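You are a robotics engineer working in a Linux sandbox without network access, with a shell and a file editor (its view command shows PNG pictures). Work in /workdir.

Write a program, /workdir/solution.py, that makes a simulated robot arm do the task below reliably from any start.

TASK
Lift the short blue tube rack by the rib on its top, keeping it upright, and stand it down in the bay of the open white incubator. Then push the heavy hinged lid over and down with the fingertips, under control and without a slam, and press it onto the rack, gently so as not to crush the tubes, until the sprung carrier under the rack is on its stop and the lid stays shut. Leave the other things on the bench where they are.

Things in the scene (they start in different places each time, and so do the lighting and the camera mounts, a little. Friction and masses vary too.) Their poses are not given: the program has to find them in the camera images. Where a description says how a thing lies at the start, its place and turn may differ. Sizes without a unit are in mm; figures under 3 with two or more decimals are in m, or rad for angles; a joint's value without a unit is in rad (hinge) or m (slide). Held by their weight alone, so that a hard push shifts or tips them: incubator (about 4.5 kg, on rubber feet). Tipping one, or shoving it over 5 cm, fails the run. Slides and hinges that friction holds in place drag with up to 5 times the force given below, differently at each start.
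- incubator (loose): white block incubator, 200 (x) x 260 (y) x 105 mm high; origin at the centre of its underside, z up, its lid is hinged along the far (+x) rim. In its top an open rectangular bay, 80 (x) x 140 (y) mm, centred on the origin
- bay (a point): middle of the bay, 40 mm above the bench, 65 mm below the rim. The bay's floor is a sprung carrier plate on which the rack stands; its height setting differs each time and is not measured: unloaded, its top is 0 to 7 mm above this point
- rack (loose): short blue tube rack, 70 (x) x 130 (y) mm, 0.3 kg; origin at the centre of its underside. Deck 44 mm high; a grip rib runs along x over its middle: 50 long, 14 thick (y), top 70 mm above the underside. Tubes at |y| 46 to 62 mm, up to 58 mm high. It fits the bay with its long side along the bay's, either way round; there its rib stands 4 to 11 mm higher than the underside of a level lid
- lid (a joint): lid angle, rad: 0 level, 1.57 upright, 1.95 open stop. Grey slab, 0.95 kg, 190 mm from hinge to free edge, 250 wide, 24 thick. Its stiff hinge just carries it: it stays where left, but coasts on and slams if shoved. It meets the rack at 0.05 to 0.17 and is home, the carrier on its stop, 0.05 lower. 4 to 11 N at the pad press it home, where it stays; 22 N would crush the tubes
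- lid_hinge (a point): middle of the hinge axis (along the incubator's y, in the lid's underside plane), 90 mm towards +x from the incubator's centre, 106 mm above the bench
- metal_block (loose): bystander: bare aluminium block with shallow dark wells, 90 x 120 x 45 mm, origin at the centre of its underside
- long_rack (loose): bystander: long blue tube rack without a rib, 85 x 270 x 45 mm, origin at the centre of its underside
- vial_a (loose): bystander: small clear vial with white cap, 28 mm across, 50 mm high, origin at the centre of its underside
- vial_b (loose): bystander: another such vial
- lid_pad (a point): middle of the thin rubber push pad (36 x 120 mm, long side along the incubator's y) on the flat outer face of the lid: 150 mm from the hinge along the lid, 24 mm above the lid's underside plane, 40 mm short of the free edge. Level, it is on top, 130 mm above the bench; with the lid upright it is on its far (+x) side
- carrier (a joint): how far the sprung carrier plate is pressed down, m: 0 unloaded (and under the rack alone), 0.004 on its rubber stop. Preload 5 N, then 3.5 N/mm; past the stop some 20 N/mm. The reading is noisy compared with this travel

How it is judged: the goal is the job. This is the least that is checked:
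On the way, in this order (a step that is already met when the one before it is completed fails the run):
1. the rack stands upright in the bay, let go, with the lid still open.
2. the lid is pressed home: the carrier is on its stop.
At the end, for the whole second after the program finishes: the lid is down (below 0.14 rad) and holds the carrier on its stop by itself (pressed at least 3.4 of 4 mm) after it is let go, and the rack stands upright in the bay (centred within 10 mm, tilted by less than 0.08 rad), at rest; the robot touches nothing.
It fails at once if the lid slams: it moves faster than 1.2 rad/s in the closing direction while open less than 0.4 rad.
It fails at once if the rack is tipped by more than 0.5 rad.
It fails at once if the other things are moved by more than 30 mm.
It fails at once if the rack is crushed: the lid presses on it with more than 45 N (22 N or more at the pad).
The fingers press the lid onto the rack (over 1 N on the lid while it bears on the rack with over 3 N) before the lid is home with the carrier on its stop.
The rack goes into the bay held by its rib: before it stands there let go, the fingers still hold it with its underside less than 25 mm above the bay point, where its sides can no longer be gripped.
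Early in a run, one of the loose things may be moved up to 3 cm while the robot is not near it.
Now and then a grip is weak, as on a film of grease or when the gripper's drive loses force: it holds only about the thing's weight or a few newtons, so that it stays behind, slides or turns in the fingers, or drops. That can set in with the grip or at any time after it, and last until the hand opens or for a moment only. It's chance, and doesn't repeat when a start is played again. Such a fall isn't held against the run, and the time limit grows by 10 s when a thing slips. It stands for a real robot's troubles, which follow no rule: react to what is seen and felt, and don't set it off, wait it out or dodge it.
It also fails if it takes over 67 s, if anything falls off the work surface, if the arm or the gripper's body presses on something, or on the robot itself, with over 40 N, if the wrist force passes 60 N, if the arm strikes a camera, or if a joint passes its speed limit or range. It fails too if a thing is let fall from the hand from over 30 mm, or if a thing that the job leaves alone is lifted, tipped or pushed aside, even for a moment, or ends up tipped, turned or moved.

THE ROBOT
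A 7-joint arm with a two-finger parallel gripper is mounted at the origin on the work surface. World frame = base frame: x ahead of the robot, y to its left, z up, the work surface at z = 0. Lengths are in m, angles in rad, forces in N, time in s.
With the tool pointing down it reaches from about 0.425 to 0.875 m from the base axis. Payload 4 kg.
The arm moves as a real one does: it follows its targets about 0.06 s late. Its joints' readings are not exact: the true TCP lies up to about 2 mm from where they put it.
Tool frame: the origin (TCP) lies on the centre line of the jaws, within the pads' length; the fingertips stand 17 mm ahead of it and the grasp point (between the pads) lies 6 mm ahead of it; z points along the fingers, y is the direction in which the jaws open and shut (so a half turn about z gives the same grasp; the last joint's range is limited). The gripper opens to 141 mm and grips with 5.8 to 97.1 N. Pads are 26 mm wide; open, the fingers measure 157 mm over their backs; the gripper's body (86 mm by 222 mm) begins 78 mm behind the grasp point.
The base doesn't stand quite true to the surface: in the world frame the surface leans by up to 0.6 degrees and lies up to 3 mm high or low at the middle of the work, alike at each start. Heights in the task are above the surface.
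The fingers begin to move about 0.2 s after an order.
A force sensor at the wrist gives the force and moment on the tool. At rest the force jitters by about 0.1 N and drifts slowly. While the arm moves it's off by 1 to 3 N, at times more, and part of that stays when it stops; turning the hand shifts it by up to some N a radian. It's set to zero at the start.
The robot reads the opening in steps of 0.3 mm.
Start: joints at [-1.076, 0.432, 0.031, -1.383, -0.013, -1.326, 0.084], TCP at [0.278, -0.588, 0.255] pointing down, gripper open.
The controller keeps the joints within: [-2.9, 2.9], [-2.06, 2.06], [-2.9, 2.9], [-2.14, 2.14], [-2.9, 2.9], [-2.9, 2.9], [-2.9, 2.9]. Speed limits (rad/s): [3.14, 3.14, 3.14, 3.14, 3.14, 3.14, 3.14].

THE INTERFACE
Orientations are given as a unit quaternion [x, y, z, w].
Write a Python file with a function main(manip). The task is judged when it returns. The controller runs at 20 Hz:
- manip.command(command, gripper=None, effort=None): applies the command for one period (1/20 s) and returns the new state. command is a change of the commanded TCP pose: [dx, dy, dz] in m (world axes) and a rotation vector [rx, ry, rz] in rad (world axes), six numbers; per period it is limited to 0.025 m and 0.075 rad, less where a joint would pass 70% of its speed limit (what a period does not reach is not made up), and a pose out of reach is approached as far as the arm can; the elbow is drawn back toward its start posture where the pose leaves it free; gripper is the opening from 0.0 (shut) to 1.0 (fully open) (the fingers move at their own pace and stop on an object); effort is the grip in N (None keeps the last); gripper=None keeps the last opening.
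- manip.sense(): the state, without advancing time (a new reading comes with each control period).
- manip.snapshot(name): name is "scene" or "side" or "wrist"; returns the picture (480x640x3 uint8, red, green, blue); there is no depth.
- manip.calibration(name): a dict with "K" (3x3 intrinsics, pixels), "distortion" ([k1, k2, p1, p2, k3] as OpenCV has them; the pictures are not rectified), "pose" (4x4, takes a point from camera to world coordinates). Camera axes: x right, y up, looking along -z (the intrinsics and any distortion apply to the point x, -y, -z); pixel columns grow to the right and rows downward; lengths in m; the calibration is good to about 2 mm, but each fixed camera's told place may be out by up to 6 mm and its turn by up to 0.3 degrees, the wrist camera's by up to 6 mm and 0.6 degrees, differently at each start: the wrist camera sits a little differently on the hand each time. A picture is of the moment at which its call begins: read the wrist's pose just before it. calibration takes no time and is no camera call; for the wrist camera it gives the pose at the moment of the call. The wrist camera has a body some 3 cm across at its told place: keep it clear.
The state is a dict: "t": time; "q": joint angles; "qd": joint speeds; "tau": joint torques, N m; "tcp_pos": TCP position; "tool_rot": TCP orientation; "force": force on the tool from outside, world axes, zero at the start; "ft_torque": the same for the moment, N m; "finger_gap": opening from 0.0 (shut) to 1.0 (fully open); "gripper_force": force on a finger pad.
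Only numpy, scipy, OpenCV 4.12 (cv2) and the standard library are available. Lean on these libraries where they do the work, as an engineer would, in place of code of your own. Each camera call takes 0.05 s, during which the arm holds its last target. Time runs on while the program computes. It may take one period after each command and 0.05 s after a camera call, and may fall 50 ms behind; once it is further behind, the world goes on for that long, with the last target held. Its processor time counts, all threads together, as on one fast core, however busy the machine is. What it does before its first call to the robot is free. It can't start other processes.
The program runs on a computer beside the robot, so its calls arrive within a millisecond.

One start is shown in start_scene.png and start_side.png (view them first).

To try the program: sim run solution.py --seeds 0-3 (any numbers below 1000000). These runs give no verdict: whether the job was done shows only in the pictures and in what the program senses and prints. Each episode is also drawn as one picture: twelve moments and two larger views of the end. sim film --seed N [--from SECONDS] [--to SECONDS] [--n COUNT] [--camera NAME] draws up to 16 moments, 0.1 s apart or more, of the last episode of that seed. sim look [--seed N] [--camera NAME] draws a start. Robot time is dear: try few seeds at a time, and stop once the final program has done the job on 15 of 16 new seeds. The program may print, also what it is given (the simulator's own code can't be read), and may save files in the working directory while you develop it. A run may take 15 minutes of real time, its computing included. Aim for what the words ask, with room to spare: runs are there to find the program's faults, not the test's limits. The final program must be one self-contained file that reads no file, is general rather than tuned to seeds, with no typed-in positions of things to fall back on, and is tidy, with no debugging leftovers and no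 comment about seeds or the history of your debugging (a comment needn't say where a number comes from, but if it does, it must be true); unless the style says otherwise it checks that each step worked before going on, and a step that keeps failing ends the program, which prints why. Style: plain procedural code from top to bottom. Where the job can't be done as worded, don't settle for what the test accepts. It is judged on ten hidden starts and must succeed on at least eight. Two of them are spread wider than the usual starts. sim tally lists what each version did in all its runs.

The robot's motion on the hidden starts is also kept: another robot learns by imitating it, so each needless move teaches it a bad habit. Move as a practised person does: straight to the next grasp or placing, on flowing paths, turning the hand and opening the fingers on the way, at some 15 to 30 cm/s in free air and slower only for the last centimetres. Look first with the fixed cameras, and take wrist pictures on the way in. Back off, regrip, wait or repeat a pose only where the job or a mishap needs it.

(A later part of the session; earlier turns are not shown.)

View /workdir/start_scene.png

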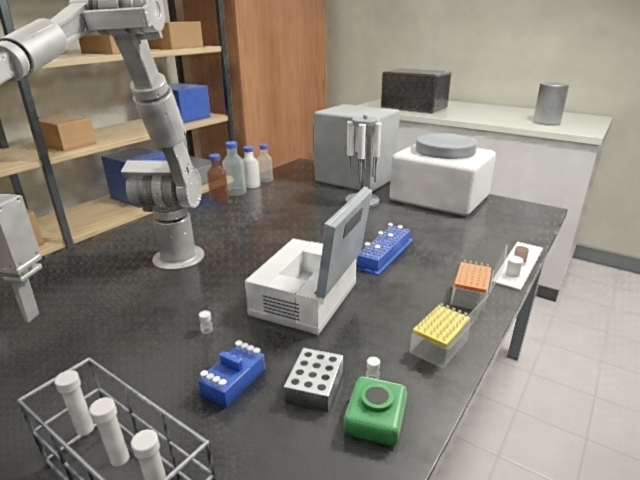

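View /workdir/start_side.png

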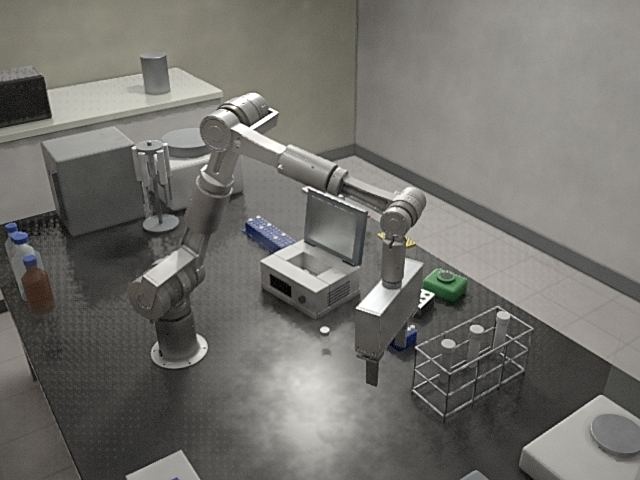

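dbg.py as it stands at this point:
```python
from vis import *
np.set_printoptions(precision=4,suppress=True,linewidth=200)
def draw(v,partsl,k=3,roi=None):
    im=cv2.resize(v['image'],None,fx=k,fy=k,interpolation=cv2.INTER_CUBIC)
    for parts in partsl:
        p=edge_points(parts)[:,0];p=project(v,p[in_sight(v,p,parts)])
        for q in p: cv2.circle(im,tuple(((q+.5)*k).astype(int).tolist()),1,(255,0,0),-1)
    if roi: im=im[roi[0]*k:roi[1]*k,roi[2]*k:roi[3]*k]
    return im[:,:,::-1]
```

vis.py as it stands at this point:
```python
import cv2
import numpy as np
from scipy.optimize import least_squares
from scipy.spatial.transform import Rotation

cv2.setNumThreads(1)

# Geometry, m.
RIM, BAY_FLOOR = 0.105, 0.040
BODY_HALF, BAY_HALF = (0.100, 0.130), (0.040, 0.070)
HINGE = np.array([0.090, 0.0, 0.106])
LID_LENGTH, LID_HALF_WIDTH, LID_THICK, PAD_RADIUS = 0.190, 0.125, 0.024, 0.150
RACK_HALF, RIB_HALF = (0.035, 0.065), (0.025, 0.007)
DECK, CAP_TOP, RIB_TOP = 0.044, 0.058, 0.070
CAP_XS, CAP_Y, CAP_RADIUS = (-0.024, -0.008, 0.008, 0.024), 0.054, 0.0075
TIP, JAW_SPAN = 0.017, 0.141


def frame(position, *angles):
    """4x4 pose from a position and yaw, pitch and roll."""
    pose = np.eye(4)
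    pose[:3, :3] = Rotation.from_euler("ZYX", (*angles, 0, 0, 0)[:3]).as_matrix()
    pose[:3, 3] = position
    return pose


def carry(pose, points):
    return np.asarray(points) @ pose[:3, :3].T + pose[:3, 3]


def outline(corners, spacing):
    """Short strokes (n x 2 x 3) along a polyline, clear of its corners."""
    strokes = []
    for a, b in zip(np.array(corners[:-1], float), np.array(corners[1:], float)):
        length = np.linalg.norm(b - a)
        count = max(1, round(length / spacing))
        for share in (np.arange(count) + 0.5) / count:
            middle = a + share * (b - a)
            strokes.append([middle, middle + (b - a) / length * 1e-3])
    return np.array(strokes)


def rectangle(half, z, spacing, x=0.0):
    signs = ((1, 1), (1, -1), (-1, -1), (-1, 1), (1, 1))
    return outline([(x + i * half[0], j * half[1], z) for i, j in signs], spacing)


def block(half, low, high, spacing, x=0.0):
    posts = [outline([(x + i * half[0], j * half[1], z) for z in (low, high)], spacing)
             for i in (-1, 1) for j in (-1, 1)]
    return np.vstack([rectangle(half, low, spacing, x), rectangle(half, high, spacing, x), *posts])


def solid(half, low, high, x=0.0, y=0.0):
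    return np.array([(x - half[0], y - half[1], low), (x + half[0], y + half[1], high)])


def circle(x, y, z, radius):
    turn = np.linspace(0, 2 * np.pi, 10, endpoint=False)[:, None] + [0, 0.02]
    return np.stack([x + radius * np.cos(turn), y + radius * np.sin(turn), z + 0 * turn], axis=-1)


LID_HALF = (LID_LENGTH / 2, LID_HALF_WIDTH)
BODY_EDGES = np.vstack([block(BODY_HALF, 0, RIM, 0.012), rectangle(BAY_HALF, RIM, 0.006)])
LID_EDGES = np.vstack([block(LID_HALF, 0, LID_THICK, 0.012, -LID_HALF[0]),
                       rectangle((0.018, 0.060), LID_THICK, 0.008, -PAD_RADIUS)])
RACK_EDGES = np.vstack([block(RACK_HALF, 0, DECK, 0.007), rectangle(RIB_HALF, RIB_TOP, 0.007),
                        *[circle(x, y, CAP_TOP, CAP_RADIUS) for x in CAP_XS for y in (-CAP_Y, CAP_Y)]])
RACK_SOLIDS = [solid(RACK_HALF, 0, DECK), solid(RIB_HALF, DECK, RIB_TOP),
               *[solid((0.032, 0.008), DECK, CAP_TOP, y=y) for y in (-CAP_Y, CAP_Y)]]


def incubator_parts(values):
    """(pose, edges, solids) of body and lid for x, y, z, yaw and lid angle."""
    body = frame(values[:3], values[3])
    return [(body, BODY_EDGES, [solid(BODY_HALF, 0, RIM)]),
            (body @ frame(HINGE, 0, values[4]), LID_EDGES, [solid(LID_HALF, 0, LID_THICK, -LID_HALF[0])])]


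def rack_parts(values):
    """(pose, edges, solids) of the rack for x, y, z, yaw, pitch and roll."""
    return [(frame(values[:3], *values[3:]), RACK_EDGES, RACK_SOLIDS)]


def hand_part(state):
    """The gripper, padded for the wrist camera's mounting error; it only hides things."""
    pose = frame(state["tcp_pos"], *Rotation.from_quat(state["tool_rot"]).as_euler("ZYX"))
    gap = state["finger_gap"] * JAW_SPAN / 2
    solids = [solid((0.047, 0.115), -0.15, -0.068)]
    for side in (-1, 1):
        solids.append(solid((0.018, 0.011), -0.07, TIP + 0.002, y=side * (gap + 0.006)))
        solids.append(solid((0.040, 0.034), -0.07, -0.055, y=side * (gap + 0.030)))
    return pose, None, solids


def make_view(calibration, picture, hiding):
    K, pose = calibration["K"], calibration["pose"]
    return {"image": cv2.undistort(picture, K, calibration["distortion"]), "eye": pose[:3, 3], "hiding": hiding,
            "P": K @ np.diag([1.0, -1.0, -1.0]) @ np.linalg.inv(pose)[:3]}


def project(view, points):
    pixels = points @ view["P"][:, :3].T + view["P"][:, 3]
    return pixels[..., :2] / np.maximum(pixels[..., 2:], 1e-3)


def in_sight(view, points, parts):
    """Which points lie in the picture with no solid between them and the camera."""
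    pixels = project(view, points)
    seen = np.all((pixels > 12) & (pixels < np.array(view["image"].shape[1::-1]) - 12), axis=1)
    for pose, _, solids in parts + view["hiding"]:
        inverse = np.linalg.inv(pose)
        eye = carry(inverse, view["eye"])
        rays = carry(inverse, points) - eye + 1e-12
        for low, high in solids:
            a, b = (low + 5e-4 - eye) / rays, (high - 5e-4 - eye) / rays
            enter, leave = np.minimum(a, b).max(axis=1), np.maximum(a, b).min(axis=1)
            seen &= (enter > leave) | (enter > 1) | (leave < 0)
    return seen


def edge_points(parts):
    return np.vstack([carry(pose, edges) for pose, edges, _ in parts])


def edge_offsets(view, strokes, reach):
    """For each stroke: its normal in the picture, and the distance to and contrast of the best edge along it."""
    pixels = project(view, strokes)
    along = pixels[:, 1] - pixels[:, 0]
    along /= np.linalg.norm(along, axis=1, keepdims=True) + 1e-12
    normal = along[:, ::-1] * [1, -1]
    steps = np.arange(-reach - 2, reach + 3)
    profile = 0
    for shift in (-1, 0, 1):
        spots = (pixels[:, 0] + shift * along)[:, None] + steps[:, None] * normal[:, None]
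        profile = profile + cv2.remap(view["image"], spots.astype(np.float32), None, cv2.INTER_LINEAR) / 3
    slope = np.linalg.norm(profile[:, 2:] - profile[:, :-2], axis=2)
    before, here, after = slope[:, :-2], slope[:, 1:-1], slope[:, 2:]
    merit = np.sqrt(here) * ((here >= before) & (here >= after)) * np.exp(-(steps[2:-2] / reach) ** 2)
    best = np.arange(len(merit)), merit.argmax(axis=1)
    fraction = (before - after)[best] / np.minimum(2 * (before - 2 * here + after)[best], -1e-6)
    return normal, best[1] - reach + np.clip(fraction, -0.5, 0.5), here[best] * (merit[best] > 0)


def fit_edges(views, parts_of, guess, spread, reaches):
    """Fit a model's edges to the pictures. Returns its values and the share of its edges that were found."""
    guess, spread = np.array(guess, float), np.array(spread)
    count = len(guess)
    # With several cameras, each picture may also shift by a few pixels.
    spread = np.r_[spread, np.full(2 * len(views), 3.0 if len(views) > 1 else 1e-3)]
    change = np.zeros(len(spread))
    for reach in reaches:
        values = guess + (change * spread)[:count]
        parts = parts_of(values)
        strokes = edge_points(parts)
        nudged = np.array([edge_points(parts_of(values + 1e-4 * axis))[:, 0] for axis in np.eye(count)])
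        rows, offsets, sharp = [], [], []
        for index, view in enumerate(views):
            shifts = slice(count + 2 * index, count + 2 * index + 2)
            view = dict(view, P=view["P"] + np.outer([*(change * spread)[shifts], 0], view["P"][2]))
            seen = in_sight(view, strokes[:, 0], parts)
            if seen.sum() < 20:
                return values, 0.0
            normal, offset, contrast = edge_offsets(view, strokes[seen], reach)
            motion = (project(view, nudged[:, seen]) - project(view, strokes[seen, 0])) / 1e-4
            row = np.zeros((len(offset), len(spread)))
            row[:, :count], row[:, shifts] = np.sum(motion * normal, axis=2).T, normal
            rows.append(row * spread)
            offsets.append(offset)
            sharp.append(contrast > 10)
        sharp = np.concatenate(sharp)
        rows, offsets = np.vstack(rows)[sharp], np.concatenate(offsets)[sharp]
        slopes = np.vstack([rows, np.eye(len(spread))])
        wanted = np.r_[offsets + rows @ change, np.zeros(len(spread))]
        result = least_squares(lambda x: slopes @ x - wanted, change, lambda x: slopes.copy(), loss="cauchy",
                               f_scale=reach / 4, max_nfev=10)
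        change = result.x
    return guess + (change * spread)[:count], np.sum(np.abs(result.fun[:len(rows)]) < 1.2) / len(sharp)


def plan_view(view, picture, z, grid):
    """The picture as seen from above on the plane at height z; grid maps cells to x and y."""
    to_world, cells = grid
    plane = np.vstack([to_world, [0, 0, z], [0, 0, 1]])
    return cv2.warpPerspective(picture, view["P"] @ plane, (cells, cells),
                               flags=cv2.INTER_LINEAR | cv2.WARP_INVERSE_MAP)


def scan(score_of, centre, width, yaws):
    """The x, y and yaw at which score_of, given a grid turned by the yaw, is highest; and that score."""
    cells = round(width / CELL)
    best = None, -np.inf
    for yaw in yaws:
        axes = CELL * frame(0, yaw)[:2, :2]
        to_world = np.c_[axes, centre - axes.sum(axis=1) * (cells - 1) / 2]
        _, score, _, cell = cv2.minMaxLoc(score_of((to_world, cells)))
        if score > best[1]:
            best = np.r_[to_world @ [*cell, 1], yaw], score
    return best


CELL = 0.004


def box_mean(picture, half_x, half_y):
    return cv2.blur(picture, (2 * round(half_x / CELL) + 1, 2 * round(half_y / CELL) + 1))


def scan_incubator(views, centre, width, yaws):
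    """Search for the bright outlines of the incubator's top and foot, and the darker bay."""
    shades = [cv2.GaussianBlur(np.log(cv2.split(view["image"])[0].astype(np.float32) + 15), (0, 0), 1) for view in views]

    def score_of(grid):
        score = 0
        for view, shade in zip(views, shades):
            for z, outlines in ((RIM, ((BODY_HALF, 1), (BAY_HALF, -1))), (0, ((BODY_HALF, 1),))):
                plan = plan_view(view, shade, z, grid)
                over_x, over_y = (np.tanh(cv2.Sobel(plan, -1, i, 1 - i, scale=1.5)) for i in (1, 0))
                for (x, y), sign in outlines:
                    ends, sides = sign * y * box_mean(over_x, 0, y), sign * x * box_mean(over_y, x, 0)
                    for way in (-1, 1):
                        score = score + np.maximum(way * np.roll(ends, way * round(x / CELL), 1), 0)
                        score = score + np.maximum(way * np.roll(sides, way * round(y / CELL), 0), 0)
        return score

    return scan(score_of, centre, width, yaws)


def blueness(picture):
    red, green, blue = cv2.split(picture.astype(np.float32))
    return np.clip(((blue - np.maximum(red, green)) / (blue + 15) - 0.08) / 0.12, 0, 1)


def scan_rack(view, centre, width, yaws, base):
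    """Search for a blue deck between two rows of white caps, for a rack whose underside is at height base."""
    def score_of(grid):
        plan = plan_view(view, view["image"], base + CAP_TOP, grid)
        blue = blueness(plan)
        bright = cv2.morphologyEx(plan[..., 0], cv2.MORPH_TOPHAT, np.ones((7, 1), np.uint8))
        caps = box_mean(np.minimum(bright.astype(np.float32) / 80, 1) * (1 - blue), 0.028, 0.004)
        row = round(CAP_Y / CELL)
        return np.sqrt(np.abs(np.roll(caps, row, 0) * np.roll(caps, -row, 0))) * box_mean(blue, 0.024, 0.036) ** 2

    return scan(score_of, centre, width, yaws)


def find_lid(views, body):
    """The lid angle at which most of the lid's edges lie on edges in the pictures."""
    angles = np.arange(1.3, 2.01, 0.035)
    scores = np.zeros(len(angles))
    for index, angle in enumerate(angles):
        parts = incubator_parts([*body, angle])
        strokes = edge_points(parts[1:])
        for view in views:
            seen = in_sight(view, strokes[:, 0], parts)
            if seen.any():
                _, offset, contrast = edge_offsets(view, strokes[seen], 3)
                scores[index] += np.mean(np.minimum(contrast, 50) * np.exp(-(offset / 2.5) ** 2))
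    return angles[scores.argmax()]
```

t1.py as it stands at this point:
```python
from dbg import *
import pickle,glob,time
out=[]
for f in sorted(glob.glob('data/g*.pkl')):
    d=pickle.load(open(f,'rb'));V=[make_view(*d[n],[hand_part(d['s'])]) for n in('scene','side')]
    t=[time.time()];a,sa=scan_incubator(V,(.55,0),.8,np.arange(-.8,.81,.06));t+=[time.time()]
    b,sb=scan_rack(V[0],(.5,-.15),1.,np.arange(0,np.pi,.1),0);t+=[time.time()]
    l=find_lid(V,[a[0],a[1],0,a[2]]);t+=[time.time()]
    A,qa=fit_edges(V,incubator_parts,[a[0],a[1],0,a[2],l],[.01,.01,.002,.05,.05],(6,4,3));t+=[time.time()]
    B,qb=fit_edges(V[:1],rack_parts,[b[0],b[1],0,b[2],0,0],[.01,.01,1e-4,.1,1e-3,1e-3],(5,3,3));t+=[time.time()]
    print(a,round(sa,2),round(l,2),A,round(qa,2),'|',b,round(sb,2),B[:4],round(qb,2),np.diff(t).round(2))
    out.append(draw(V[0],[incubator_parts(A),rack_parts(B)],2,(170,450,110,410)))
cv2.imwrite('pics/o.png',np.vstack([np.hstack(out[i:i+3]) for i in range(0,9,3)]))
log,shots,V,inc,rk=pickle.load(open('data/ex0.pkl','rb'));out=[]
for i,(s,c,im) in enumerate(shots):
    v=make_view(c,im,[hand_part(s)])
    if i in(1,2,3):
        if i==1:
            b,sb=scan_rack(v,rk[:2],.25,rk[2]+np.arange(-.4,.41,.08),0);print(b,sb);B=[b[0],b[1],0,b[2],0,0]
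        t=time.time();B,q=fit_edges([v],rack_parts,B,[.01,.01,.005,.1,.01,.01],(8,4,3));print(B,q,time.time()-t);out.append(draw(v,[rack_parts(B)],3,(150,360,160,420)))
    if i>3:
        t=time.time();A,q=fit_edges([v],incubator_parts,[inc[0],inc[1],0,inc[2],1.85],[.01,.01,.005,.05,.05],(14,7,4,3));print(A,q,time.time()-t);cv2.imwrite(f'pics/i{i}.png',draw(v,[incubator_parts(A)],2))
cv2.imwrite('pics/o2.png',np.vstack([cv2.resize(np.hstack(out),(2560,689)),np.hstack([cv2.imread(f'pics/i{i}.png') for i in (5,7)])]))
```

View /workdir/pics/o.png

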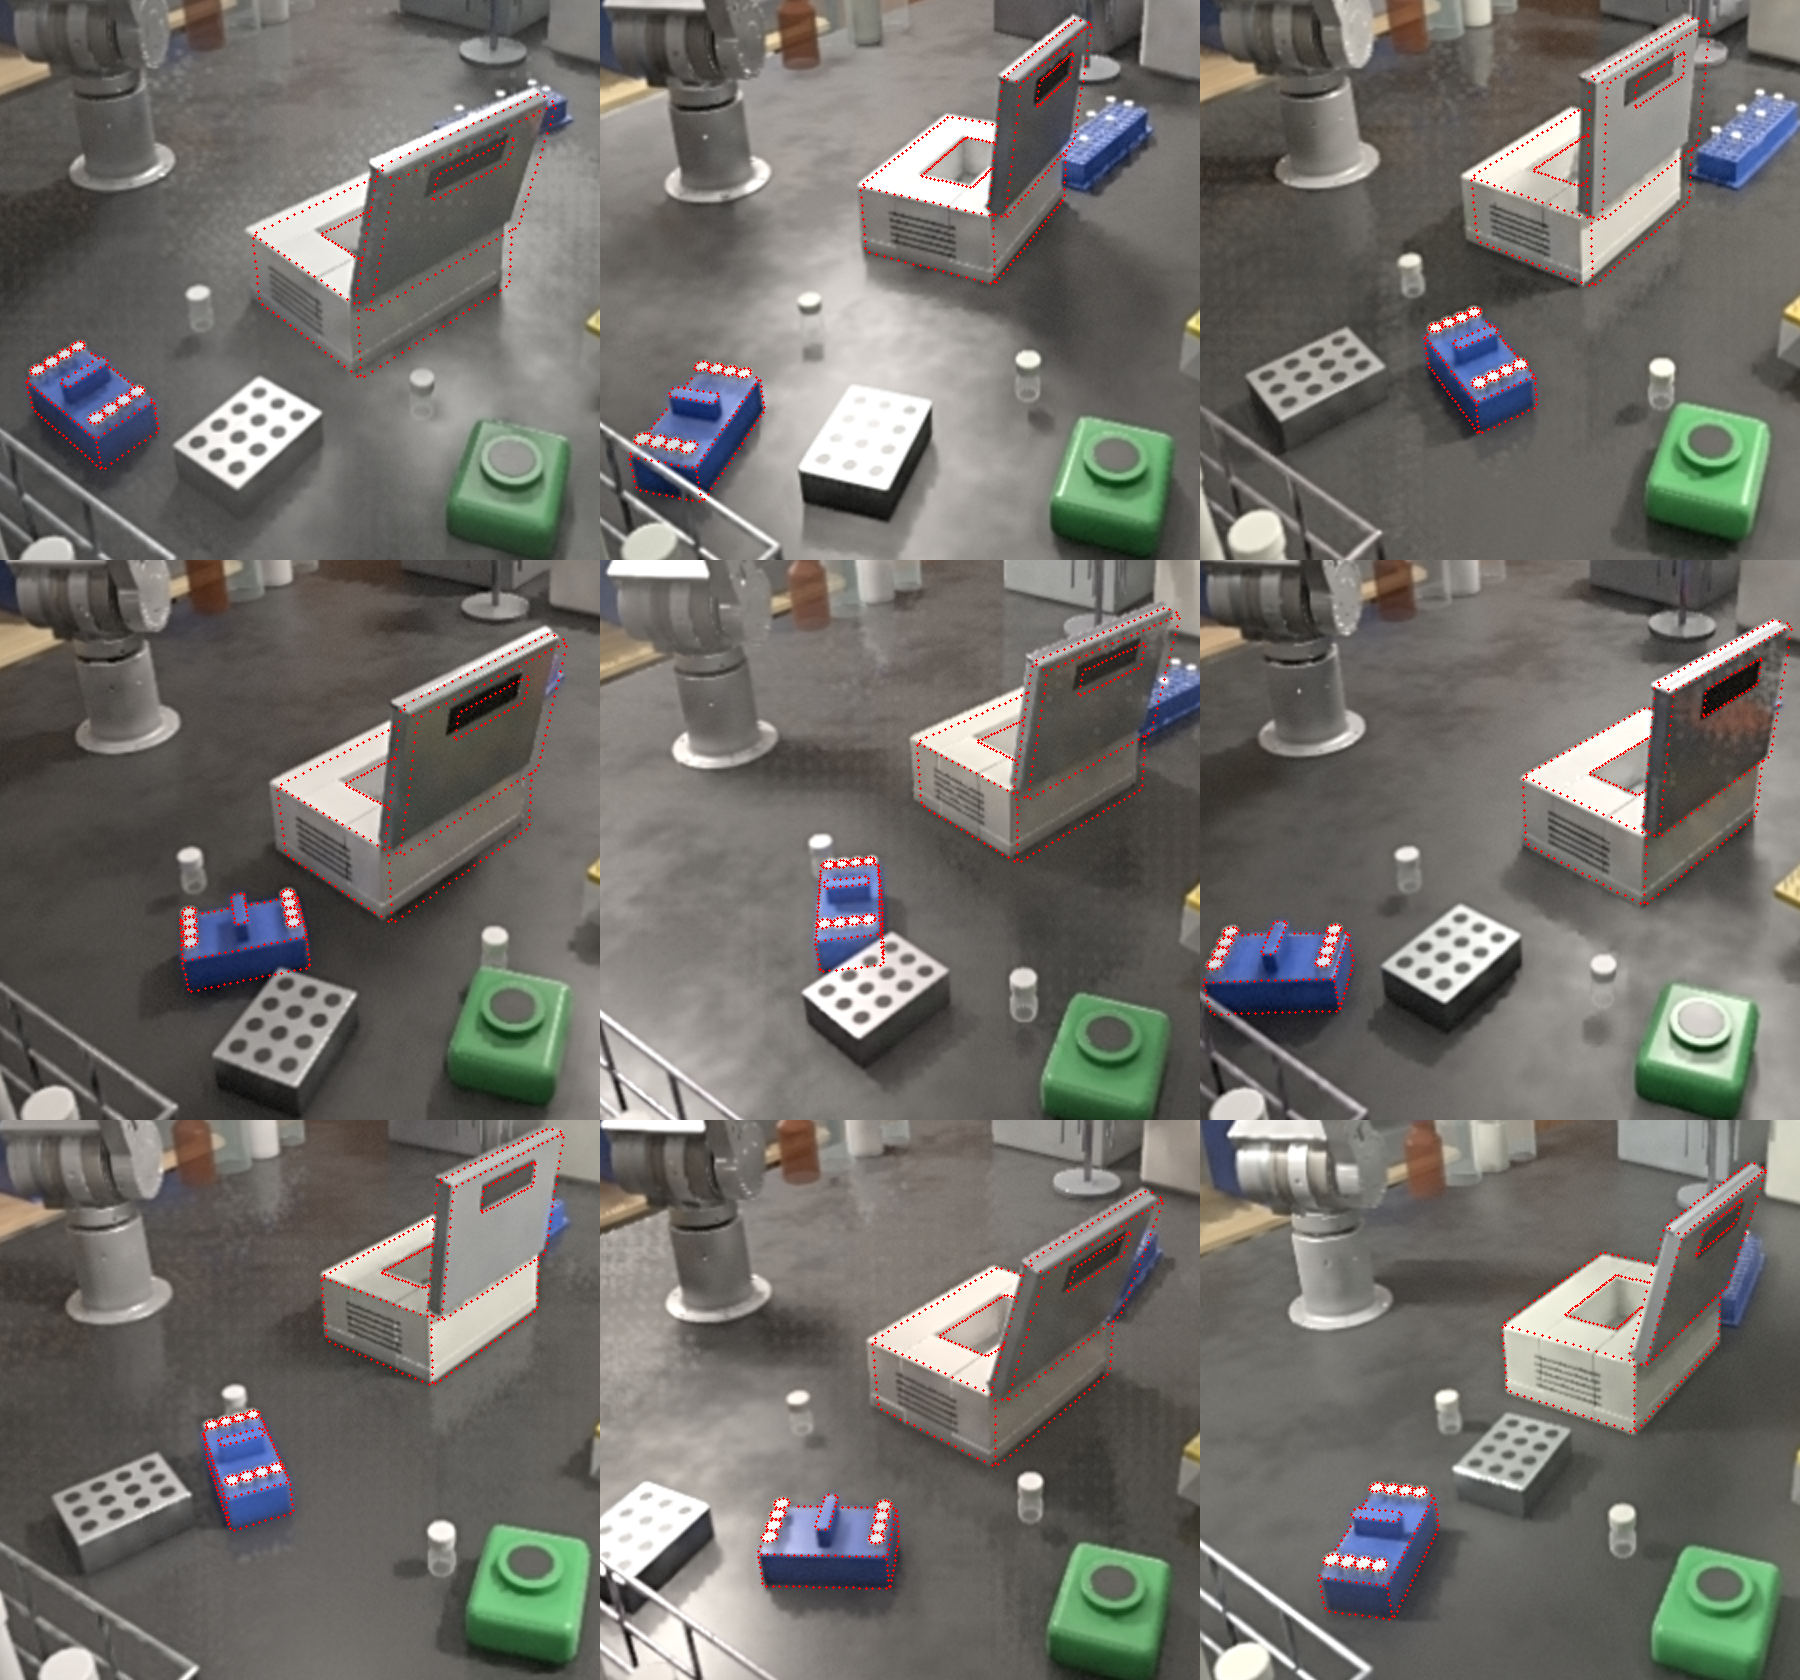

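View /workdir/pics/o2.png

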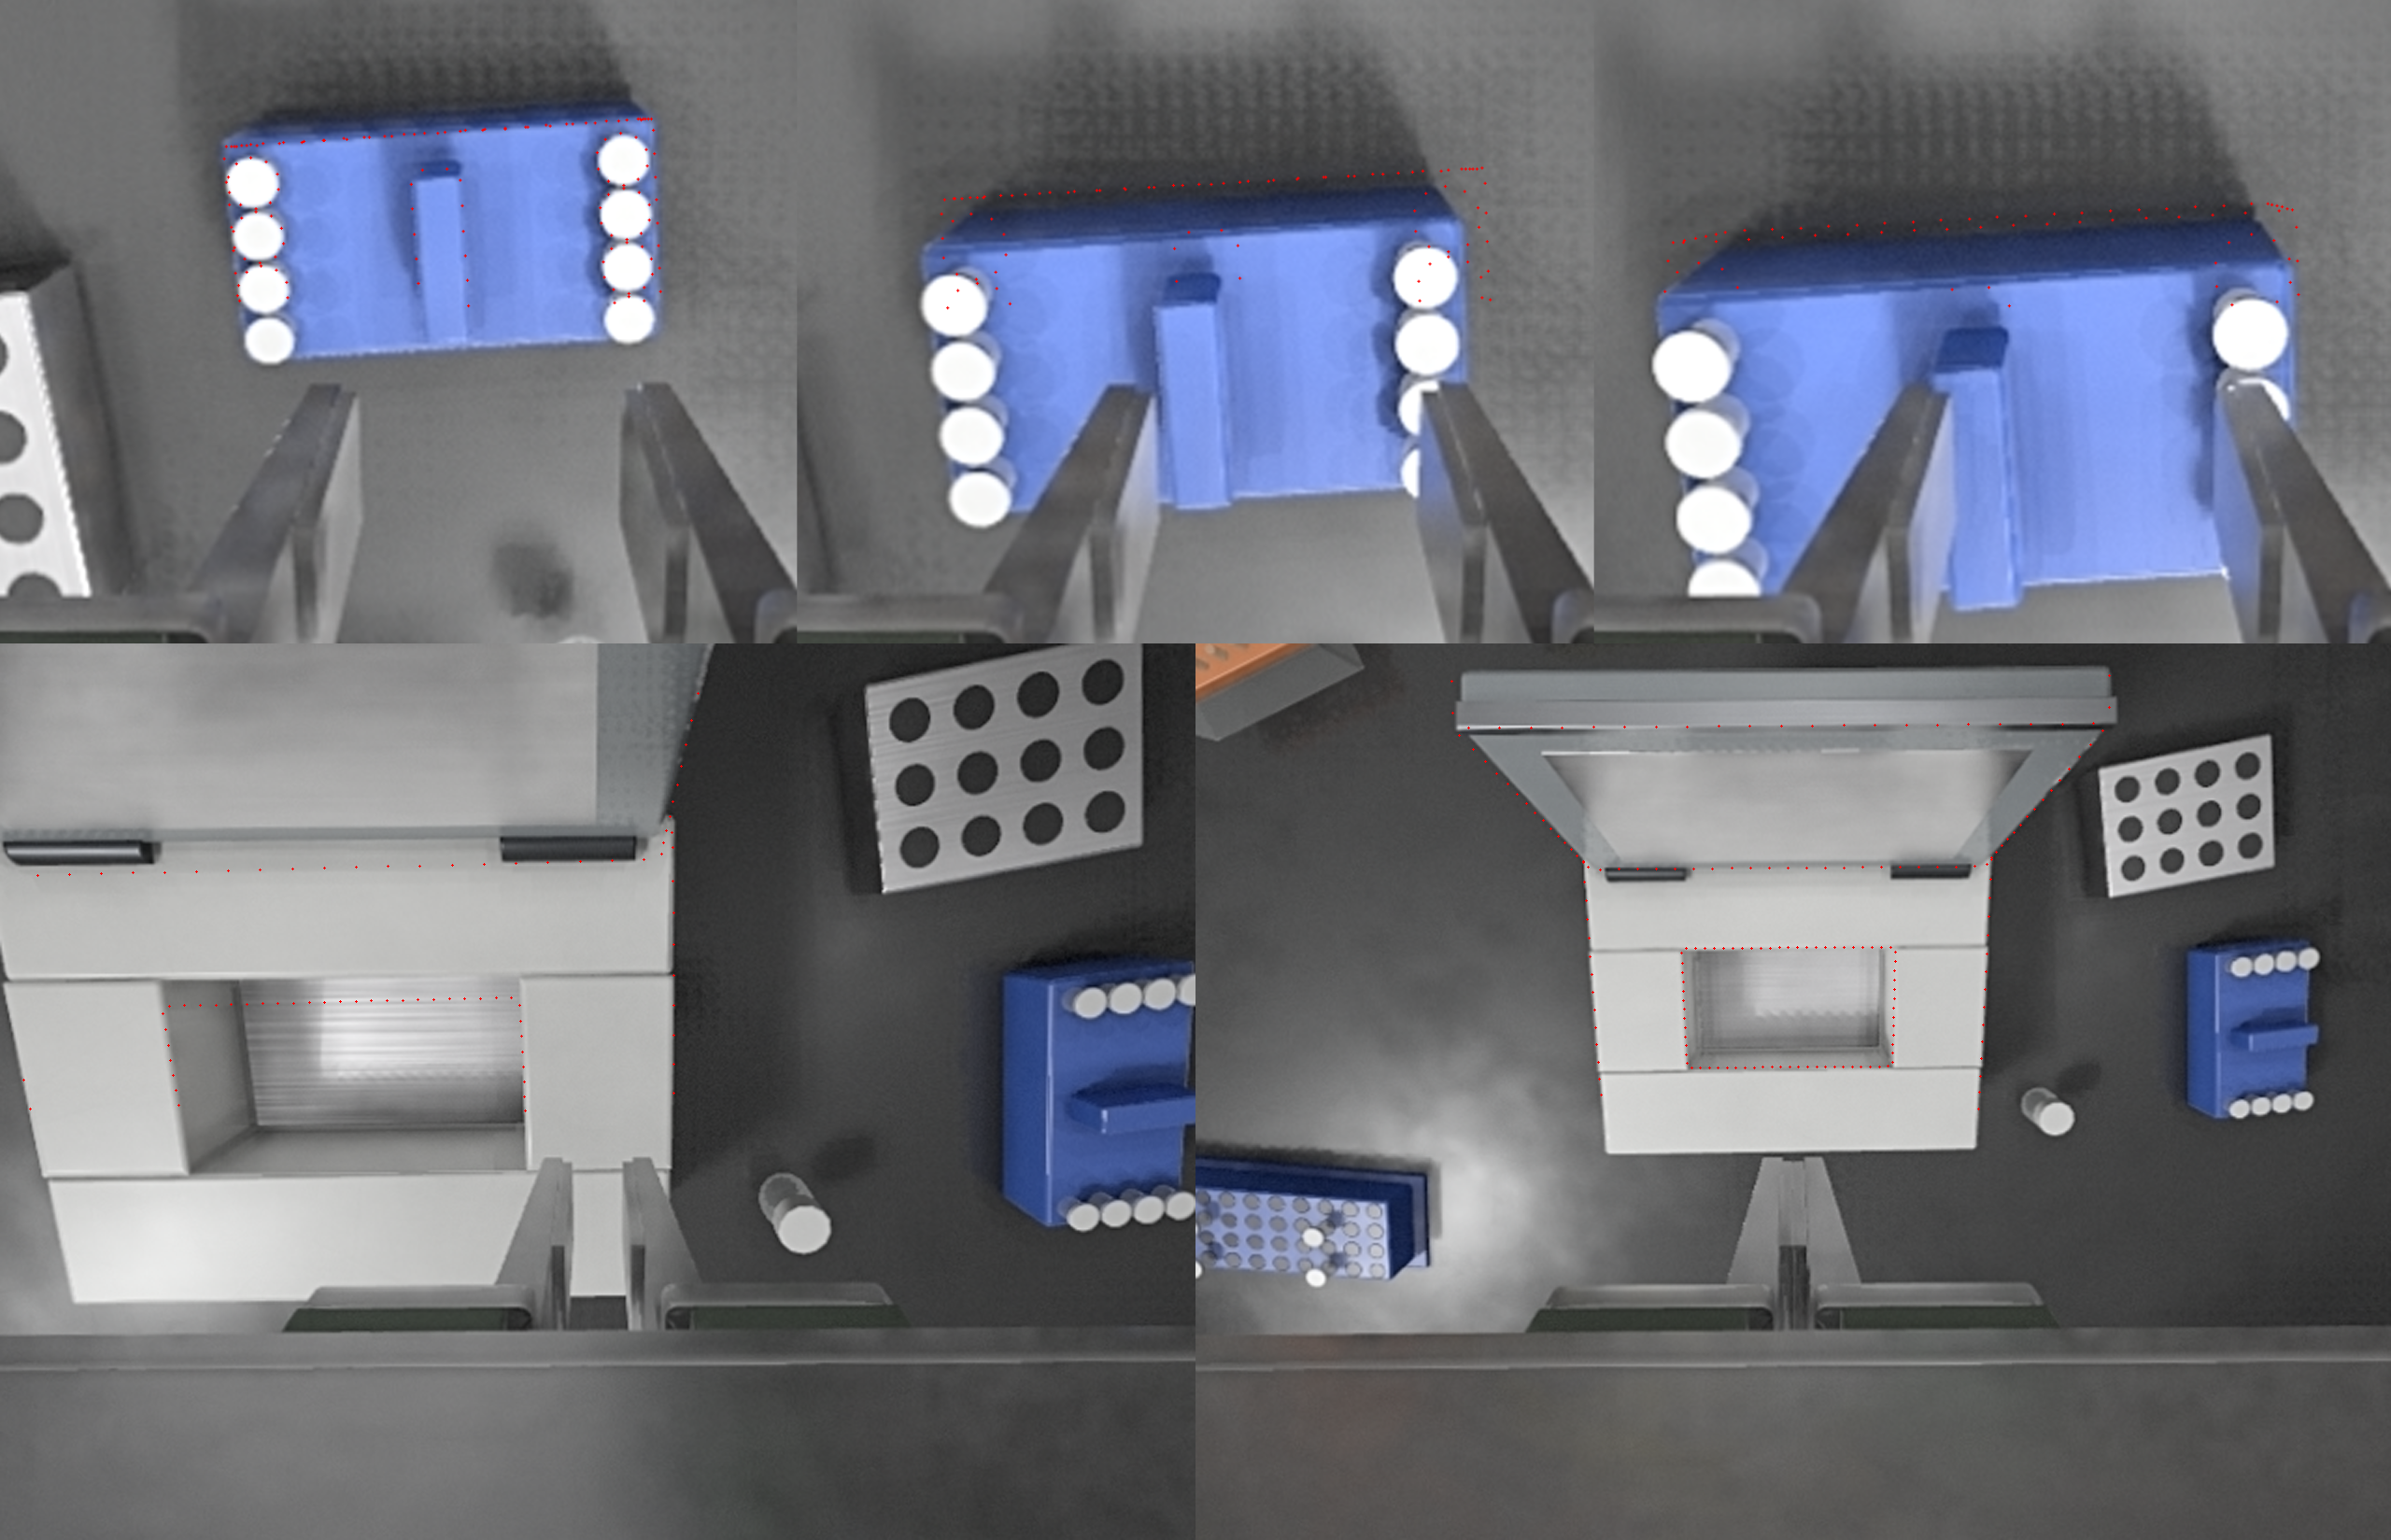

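```bash
cd /workdir; python3 - <<'E'
s=open('vis.py').read()
a=s.index('        slopes = np.vstack');b=s.index('def plan_view')
s=s[:a]+'''        wanted = offsets + rows @ change
        for _ in range(8):  # reweighted least squares: stray edges fade out, the prior does not
            weighted = rows.T / (1 + ((rows @ change - wanted) / (reach / 4)) ** 2)
            change = np.linalg.solve(weighted @ rows + np.eye(len(spread)), weighted @ wanted)
    return guess + (change * spread)[:count], np.sum(np.abs(rows @ change - wanted) < 1.2) / len(sharp)


'''+s[b:]
s=s.replace('''    solids = [solid((0.047, 0.115), -0.15, -0.068)]
    for side in (-1, 1):
        solids.append(solid((0.018, 0.011), -0.07, TIP + 0.002, y=side * (gap + 0.006)))
        solids.append(solid((0.040, 0.034), -0.07, -0.055, y=side * (gap + 0.030)))
''','''    solids = [solid((0.022, 0.120), -0.15, -0.072)]
    for side in (-1, 1):
        solids.append(solid((0.014, 0.007), -0.07, TIP, y=side * (gap + 0.003)))
        solids.append(solid((0.014, 0.011), -0.07, -0.010, y=side * (gap + 0.007)))
''')
s=s.replace("RACK_EDGES = np","LID_EDGES = LID_EDGES[LID_EDGES[:, 0, 0] < -0.01]  # the edges at the hinge lie inside the body\nRACK_EDGES = np")
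s=s.replace("from scipy.optimize import least_squares\n","")
open('vis.py','w').write(s)
t=open('t1.py').read()
t=t.replace("        t=time.time();A,q=fit_edges([v],incubator_parts,[inc[0],inc[1],0,inc[2],1.85],[.01,.01,.005,.05,.05],(14,7,4,3))","        t=time.time();a,sa=scan_incubator([v],inc[:2],.36,inc[2]+np.arange(-.08,.09,.04));print(a,sa);A,q=fit_edges([v],incubator_parts,[a[0],a[1],0,a[2],1.8],[.01,.01,.005,.05,.05],(8,5,3))")
t+='''
d=pickle.load(open(sorted(glob.glob('data/g*.pkl'))[0],'rb'));V=[make_view(*d[n],[]) for n in('scene','side','wrist')]
def und(n,p): return cv2.undistortPoints(np.array([[p]],float),d[n][0]['K'],d[n][0]['distortion'],P=d[n][0]['K']).reshape(2,1)
for a,b in [((83,362),(400,347)),((14,398),(432,372)),((60,383),(438,340))]:
    X=cv2.triangulatePoints(V[0]['P'],V[1]['P'],und('scene',a),und('side',b));print((X[:3]/X[3]).T)
'''
open('t1.py','w').write(t)
E
OMP_NUM_THREADS=1 python3 t1.py
```

View /workdir/pics/o2.png

```text
[ 0.5241 -0.0172 -0.2   ] 0.78 1.79 [ 0.5334 -0.013  -0.0001 -0.1969  1.8029] 0.85 | [ 0.4099 -0.3742  1.5   ] 0.9 [ 0.4111 -0.3745  0.      1.4835] 0.82 [0.1  0.03 0.02 0.01 0.  ]
[0.4082 0.1129 0.16  ] 1.17 1.68 [ 0.4133  0.127  -0.0015  0.1793  1.6796] 0.95 | [ 0.462 -0.394  0.4  ] 0.81 [ 0.4615 -0.3953 -0.      0.3826] 0.92 [0.09 0.05 0.02 0.01 0.  ]
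[0.4362 0.0935 0.04  ] 1.05 1.65 [ 0.4414  0.1114 -0.0023  0.0299  1.6263] 0.96 | [ 0.56   -0.2441  1.2   ] 0.94 [ 0.5589 -0.2418 -0.      1.2134] 0.92 [0.09 0.04 0.02 0.01 0.  ]
[ 0.5386  0.0198 -0.14  ] 0.73 1.75 [ 0.5468  0.0202 -0.0021 -0.1619  1.7513] 0.86 | [ 0.531  -0.2655  2.5   ] 0.93 [ 0.5305 -0.2655 -0.      2.4388] 0.91 [0.09 0.03 0.02 0.01 0.  ]
[ 0.4699  0.1628 -0.14  ] 0.97 1.75 [ 0.4802  0.1648 -0.0007 -0.1707  1.7564] 0.91 | [ 0.4781 -0.1984  0.8   ] 0.93 [ 0.4785 -0.2     0.      0.7722] 0.86 [0.09 0.04 0.02 0.01 0.  ]
[ 0.5791  0.088  -0.08  ] 1.03 1.61 [ 0.5776  0.0889 -0.0005 -0.0842  1.6237] 0.92 | [ 0.4282 -0.3878  2.2   ] 0.91 [ 0.4278 -0.3858 -0.      2.2244] 0.91 [0.1  0.03 0.02 0.01 0.  ]
[ 0.4641  0.2055 -0.08  ] 1.12 1.68 [ 0.468   0.2049 -0.001  -0.1113  1.6861] 0.93 | [ 0.4807 -0.2208  1.    ] 0.91 [ 0.4822 -0.2213 -0.      0.9684] 0.86 [0.09 0.03 0.02 0.01 0.  ]
[ 0.5078  0.0495 -0.08  ] 1.01 1.86 [ 0.5139  0.0497 -0.0007 -0.0499  1.8435] 0.92 | [ 0.5599 -0.3119  2.1   ] 0.74 [ 0.5564 -0.307  -0.      2.148 ] 0.88 [0.09 0.04 0.02 0.01 0.  ]
[0.4861 0.0961 0.1   ] 0.91 1.86 [ 0.4846  0.1105 -0.0015  0.1112  1.8233] 0.92 | [ 0.5261 -0.3522  0.5   ] 0.92 [ 0.5246 -0.3518 -0.      0.4702] 0.89 [0.09 0.03 0.02 0.01 0.  ]
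[0.4367 0.1474 0.1   ] 1.22 1.79 [ 0.4454  0.15   -0.0011  0.1061  1.7732] 0.93 | [ 0.5719 -0.2835  3.    ] 0.88 [ 0.5708 -0.2825  0.      2.9878] 0.95 [0.1  0.03 0.02 0.01 0.  ]
[ 0.5468 -0.0055 -0.2   ] 0.71 1.65 [ 0.5444 -0.0146 -0.0011 -0.1894  1.646 ] 0.88 | [ 0.4246 -0.3667  0.5   ] 0.93 [ 0.4227 -0.3682 -0.      0.5167] 0.93 [0.09 0.03 0.02 0.01 0.  ]
[ 0.4753  0.0004 -0.14  ] 0.92 1.75 [ 0.4762 -0.0017  0.0006 -0.1427  1.7328] 0.89 | [ 0.5567 -0.3837  1.    ] 0.85 [ 0.5559 -0.3835 -0.      0.9856] 0.93 [0.09 0.03 0.02 0.01 0.  ]
[ 0.4263 -0.3727  1.52  ] 0.8621661067008972
[ 0.4254 -0.3732  0.0014  1.5029 -0.0154 -0.0044] 0.8268156424581006 0.004515886306762695
[ 0.4283 -0.3715 -0.0024  1.4971 -0.014  -0.0108] 0.24305555555555555 0.004945278167724609
[ 0.4316 -0.3726 -0.0008  1.4903 -0.0218 -0.0115] 0.375 0.0038559436798095703
[ 0.5265 -0.0216 -0.16  ] 0.4029432535171509
[ 0.5264 -0.0203  0.0066 -0.1873  1.8129] 0.8118811881188119 0.009221792221069336
[ 0.527  -0.0179 -0.2   ] 0.4535236656665802
[ 0.5287 -0.02    0.0054 -0.1872  1.7949] 0.8163265306122449 0.008926868438720703
[ 0.5858 -0.0298 -0.2   ] 0.4650596082210541
[ 0.5837 -0.0297  0.0001 -0.186   1.8   ] 0.4672131147540984 0.010623693466186523
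[ 0.5278 -0.0139 -0.2   ] 0.4741402268409729
[ 0.5287 -0.0163  0.0013 -0.19    1.8101] 0.6701570680628273 0.010060310363769531
[ 0.5231 -0.0171 -0.2   ] 0.5100201368331909
[ 0.5276 -0.0177  0.0019 -0.1908  1.8008] 0.6255506607929515 0.009747505187988281
[[ 0.4125 -0.5143  0.1515]]
[[ 0.4076 -0.6326  0.1594]]
[[ 0.4736 -0.5798  0.1891]]
```

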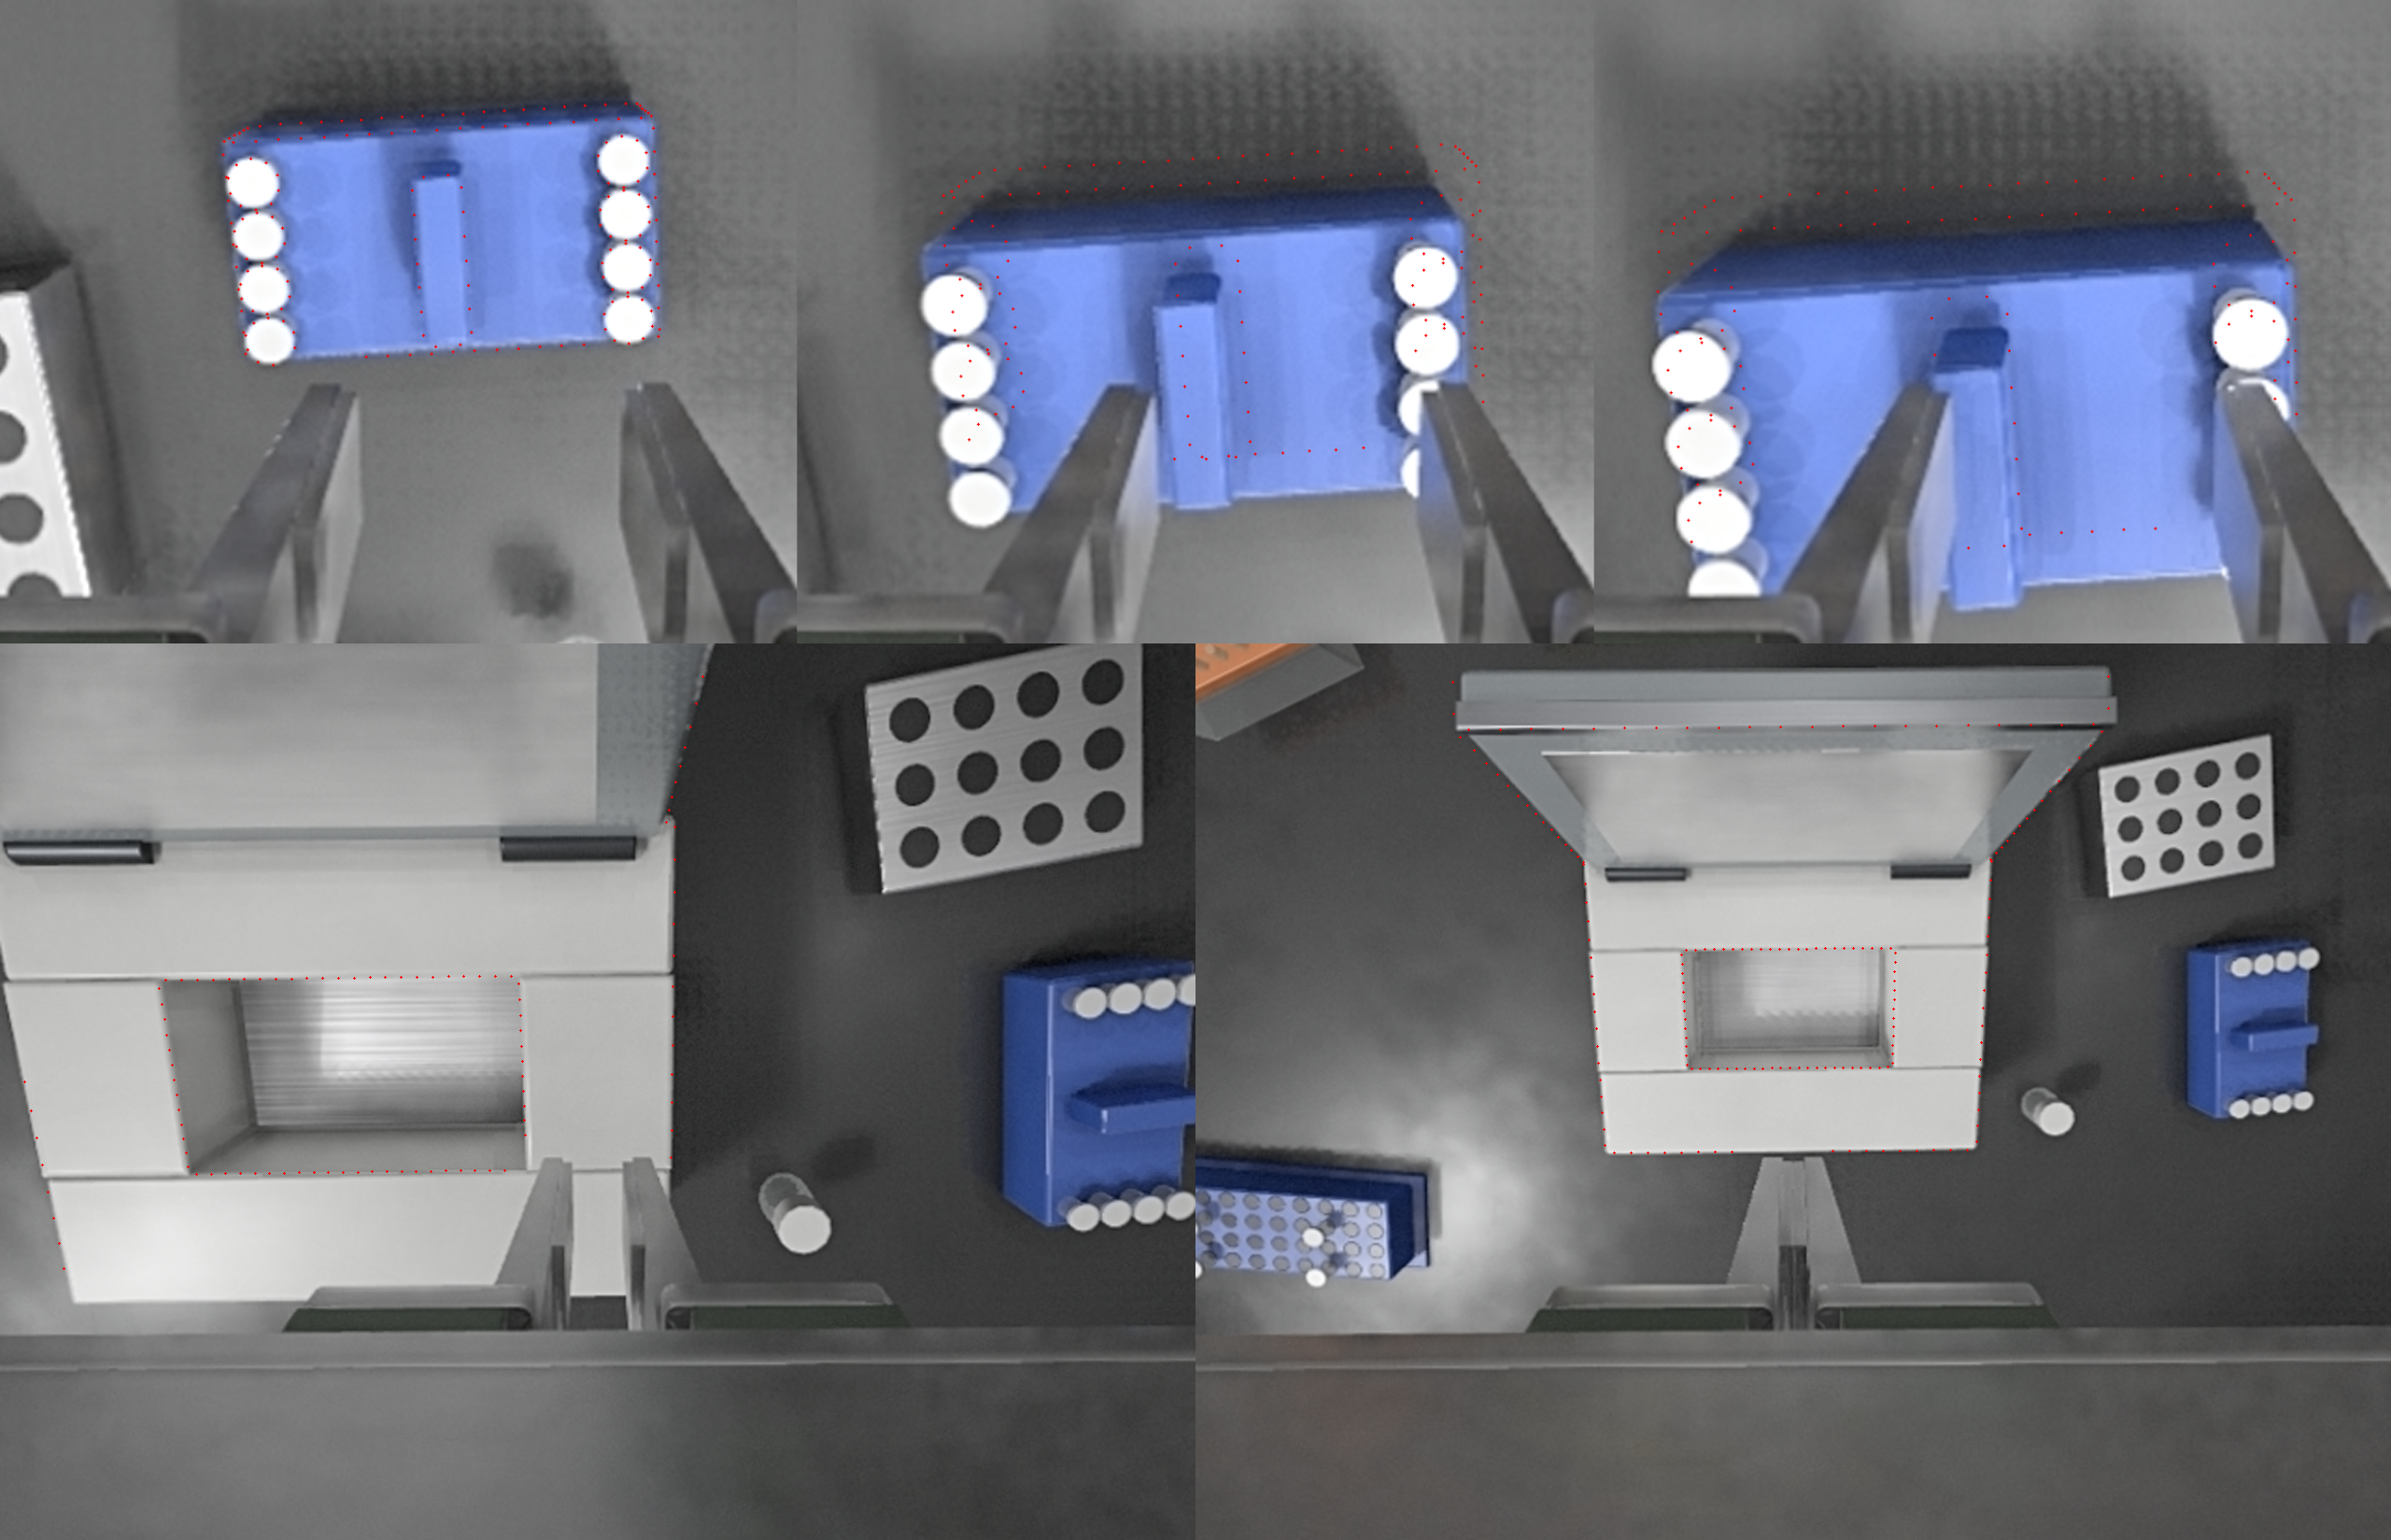

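```bash
cd /workdir; sim film --seed 0 --from 0.5 --to 5 --n 16 --camera scene; cat > t3.py <<'E'
from dbg import *
import pickle
log,shots,V,inc,rk=pickle.load(open('data/ex0.pkl','rb'))
for i,(s,c,im) in enumerate(shots):
    v=make_view(c,im,[hand_part(s)])
    b,sb=scan_rack(v,rk[:2],.25,rk[2]+np.arange(-.4,.41,.08),0);B=[b[0],b[1],0,b[2],0,0]
    B,q=fit_edges([v],rack_parts,B,[.01,.01,.005,.1,.01,.01],(8,4,3));print(s['t'],b,sb,B,q)
E
python3 t3.py
```

```text
picture: /workdir/pics/part_0_0.png
0.5417 [ 0.4339 -0.4197  1.84  ] 0.11950763314962387 [ 0.4274 -0.4249  0.0073  1.8097 -0.0067 -0.0001] 0.3302752293577982
2.7917 [ 0.4263 -0.3727  1.52  ] 0.8621661067008972 [ 0.4254 -0.3732  0.0014  1.5029 -0.0154 -0.0044] 0.8268156424581006
4.0417 [ 0.4347 -0.3651  1.52  ] 0.5487301349639893 [ 0.4341 -0.3614  0.0009  1.499   0.0013 -0.0036] 0.8278688524590164
5.2917 [ 0.4341 -0.3776  1.68  ] 0.3690287470817566 [ 0.4346 -0.3747 -0.0044  1.6811 -0.0049 -0.0036] 0.22727272727272727
8.7417 [ 0.4305 -0.3689  1.52  ] 0.8586970567703247 [ 0.4291 -0.3679 -0.0013  1.5002  0.0006  0.0114] 0.9521276595744681
9.9917 [ 0.4307 -0.3649  1.52  ] 0.8469873666763306 [ 0.4293 -0.3687 -0.0019  1.5004  0.0148  0.0102] 0.9387755102040817
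11.2417 [ 0.4681 -0.2674  1.28  ] 0.004570530261844397 [ 0.4673 -0.2719  0.0008  1.2831  0.0002 -0.    ] 0.016260162601626018
12.9917 [ 0.4309 -0.3609  1.52  ] 0.8296122550964355 [ 0.4301 -0.3662 -0.0057  1.5035  0.0065  0.0087] 0.9680851063829787
15.2417 [ 0.4322 -0.3625  1.44  ] 0.862276017665863 [ 0.4279 -0.3675 -0.005   1.4995  0.0064  0.0128] 0.9838709677419355
```

View /workdir/pics/part_0_0.png

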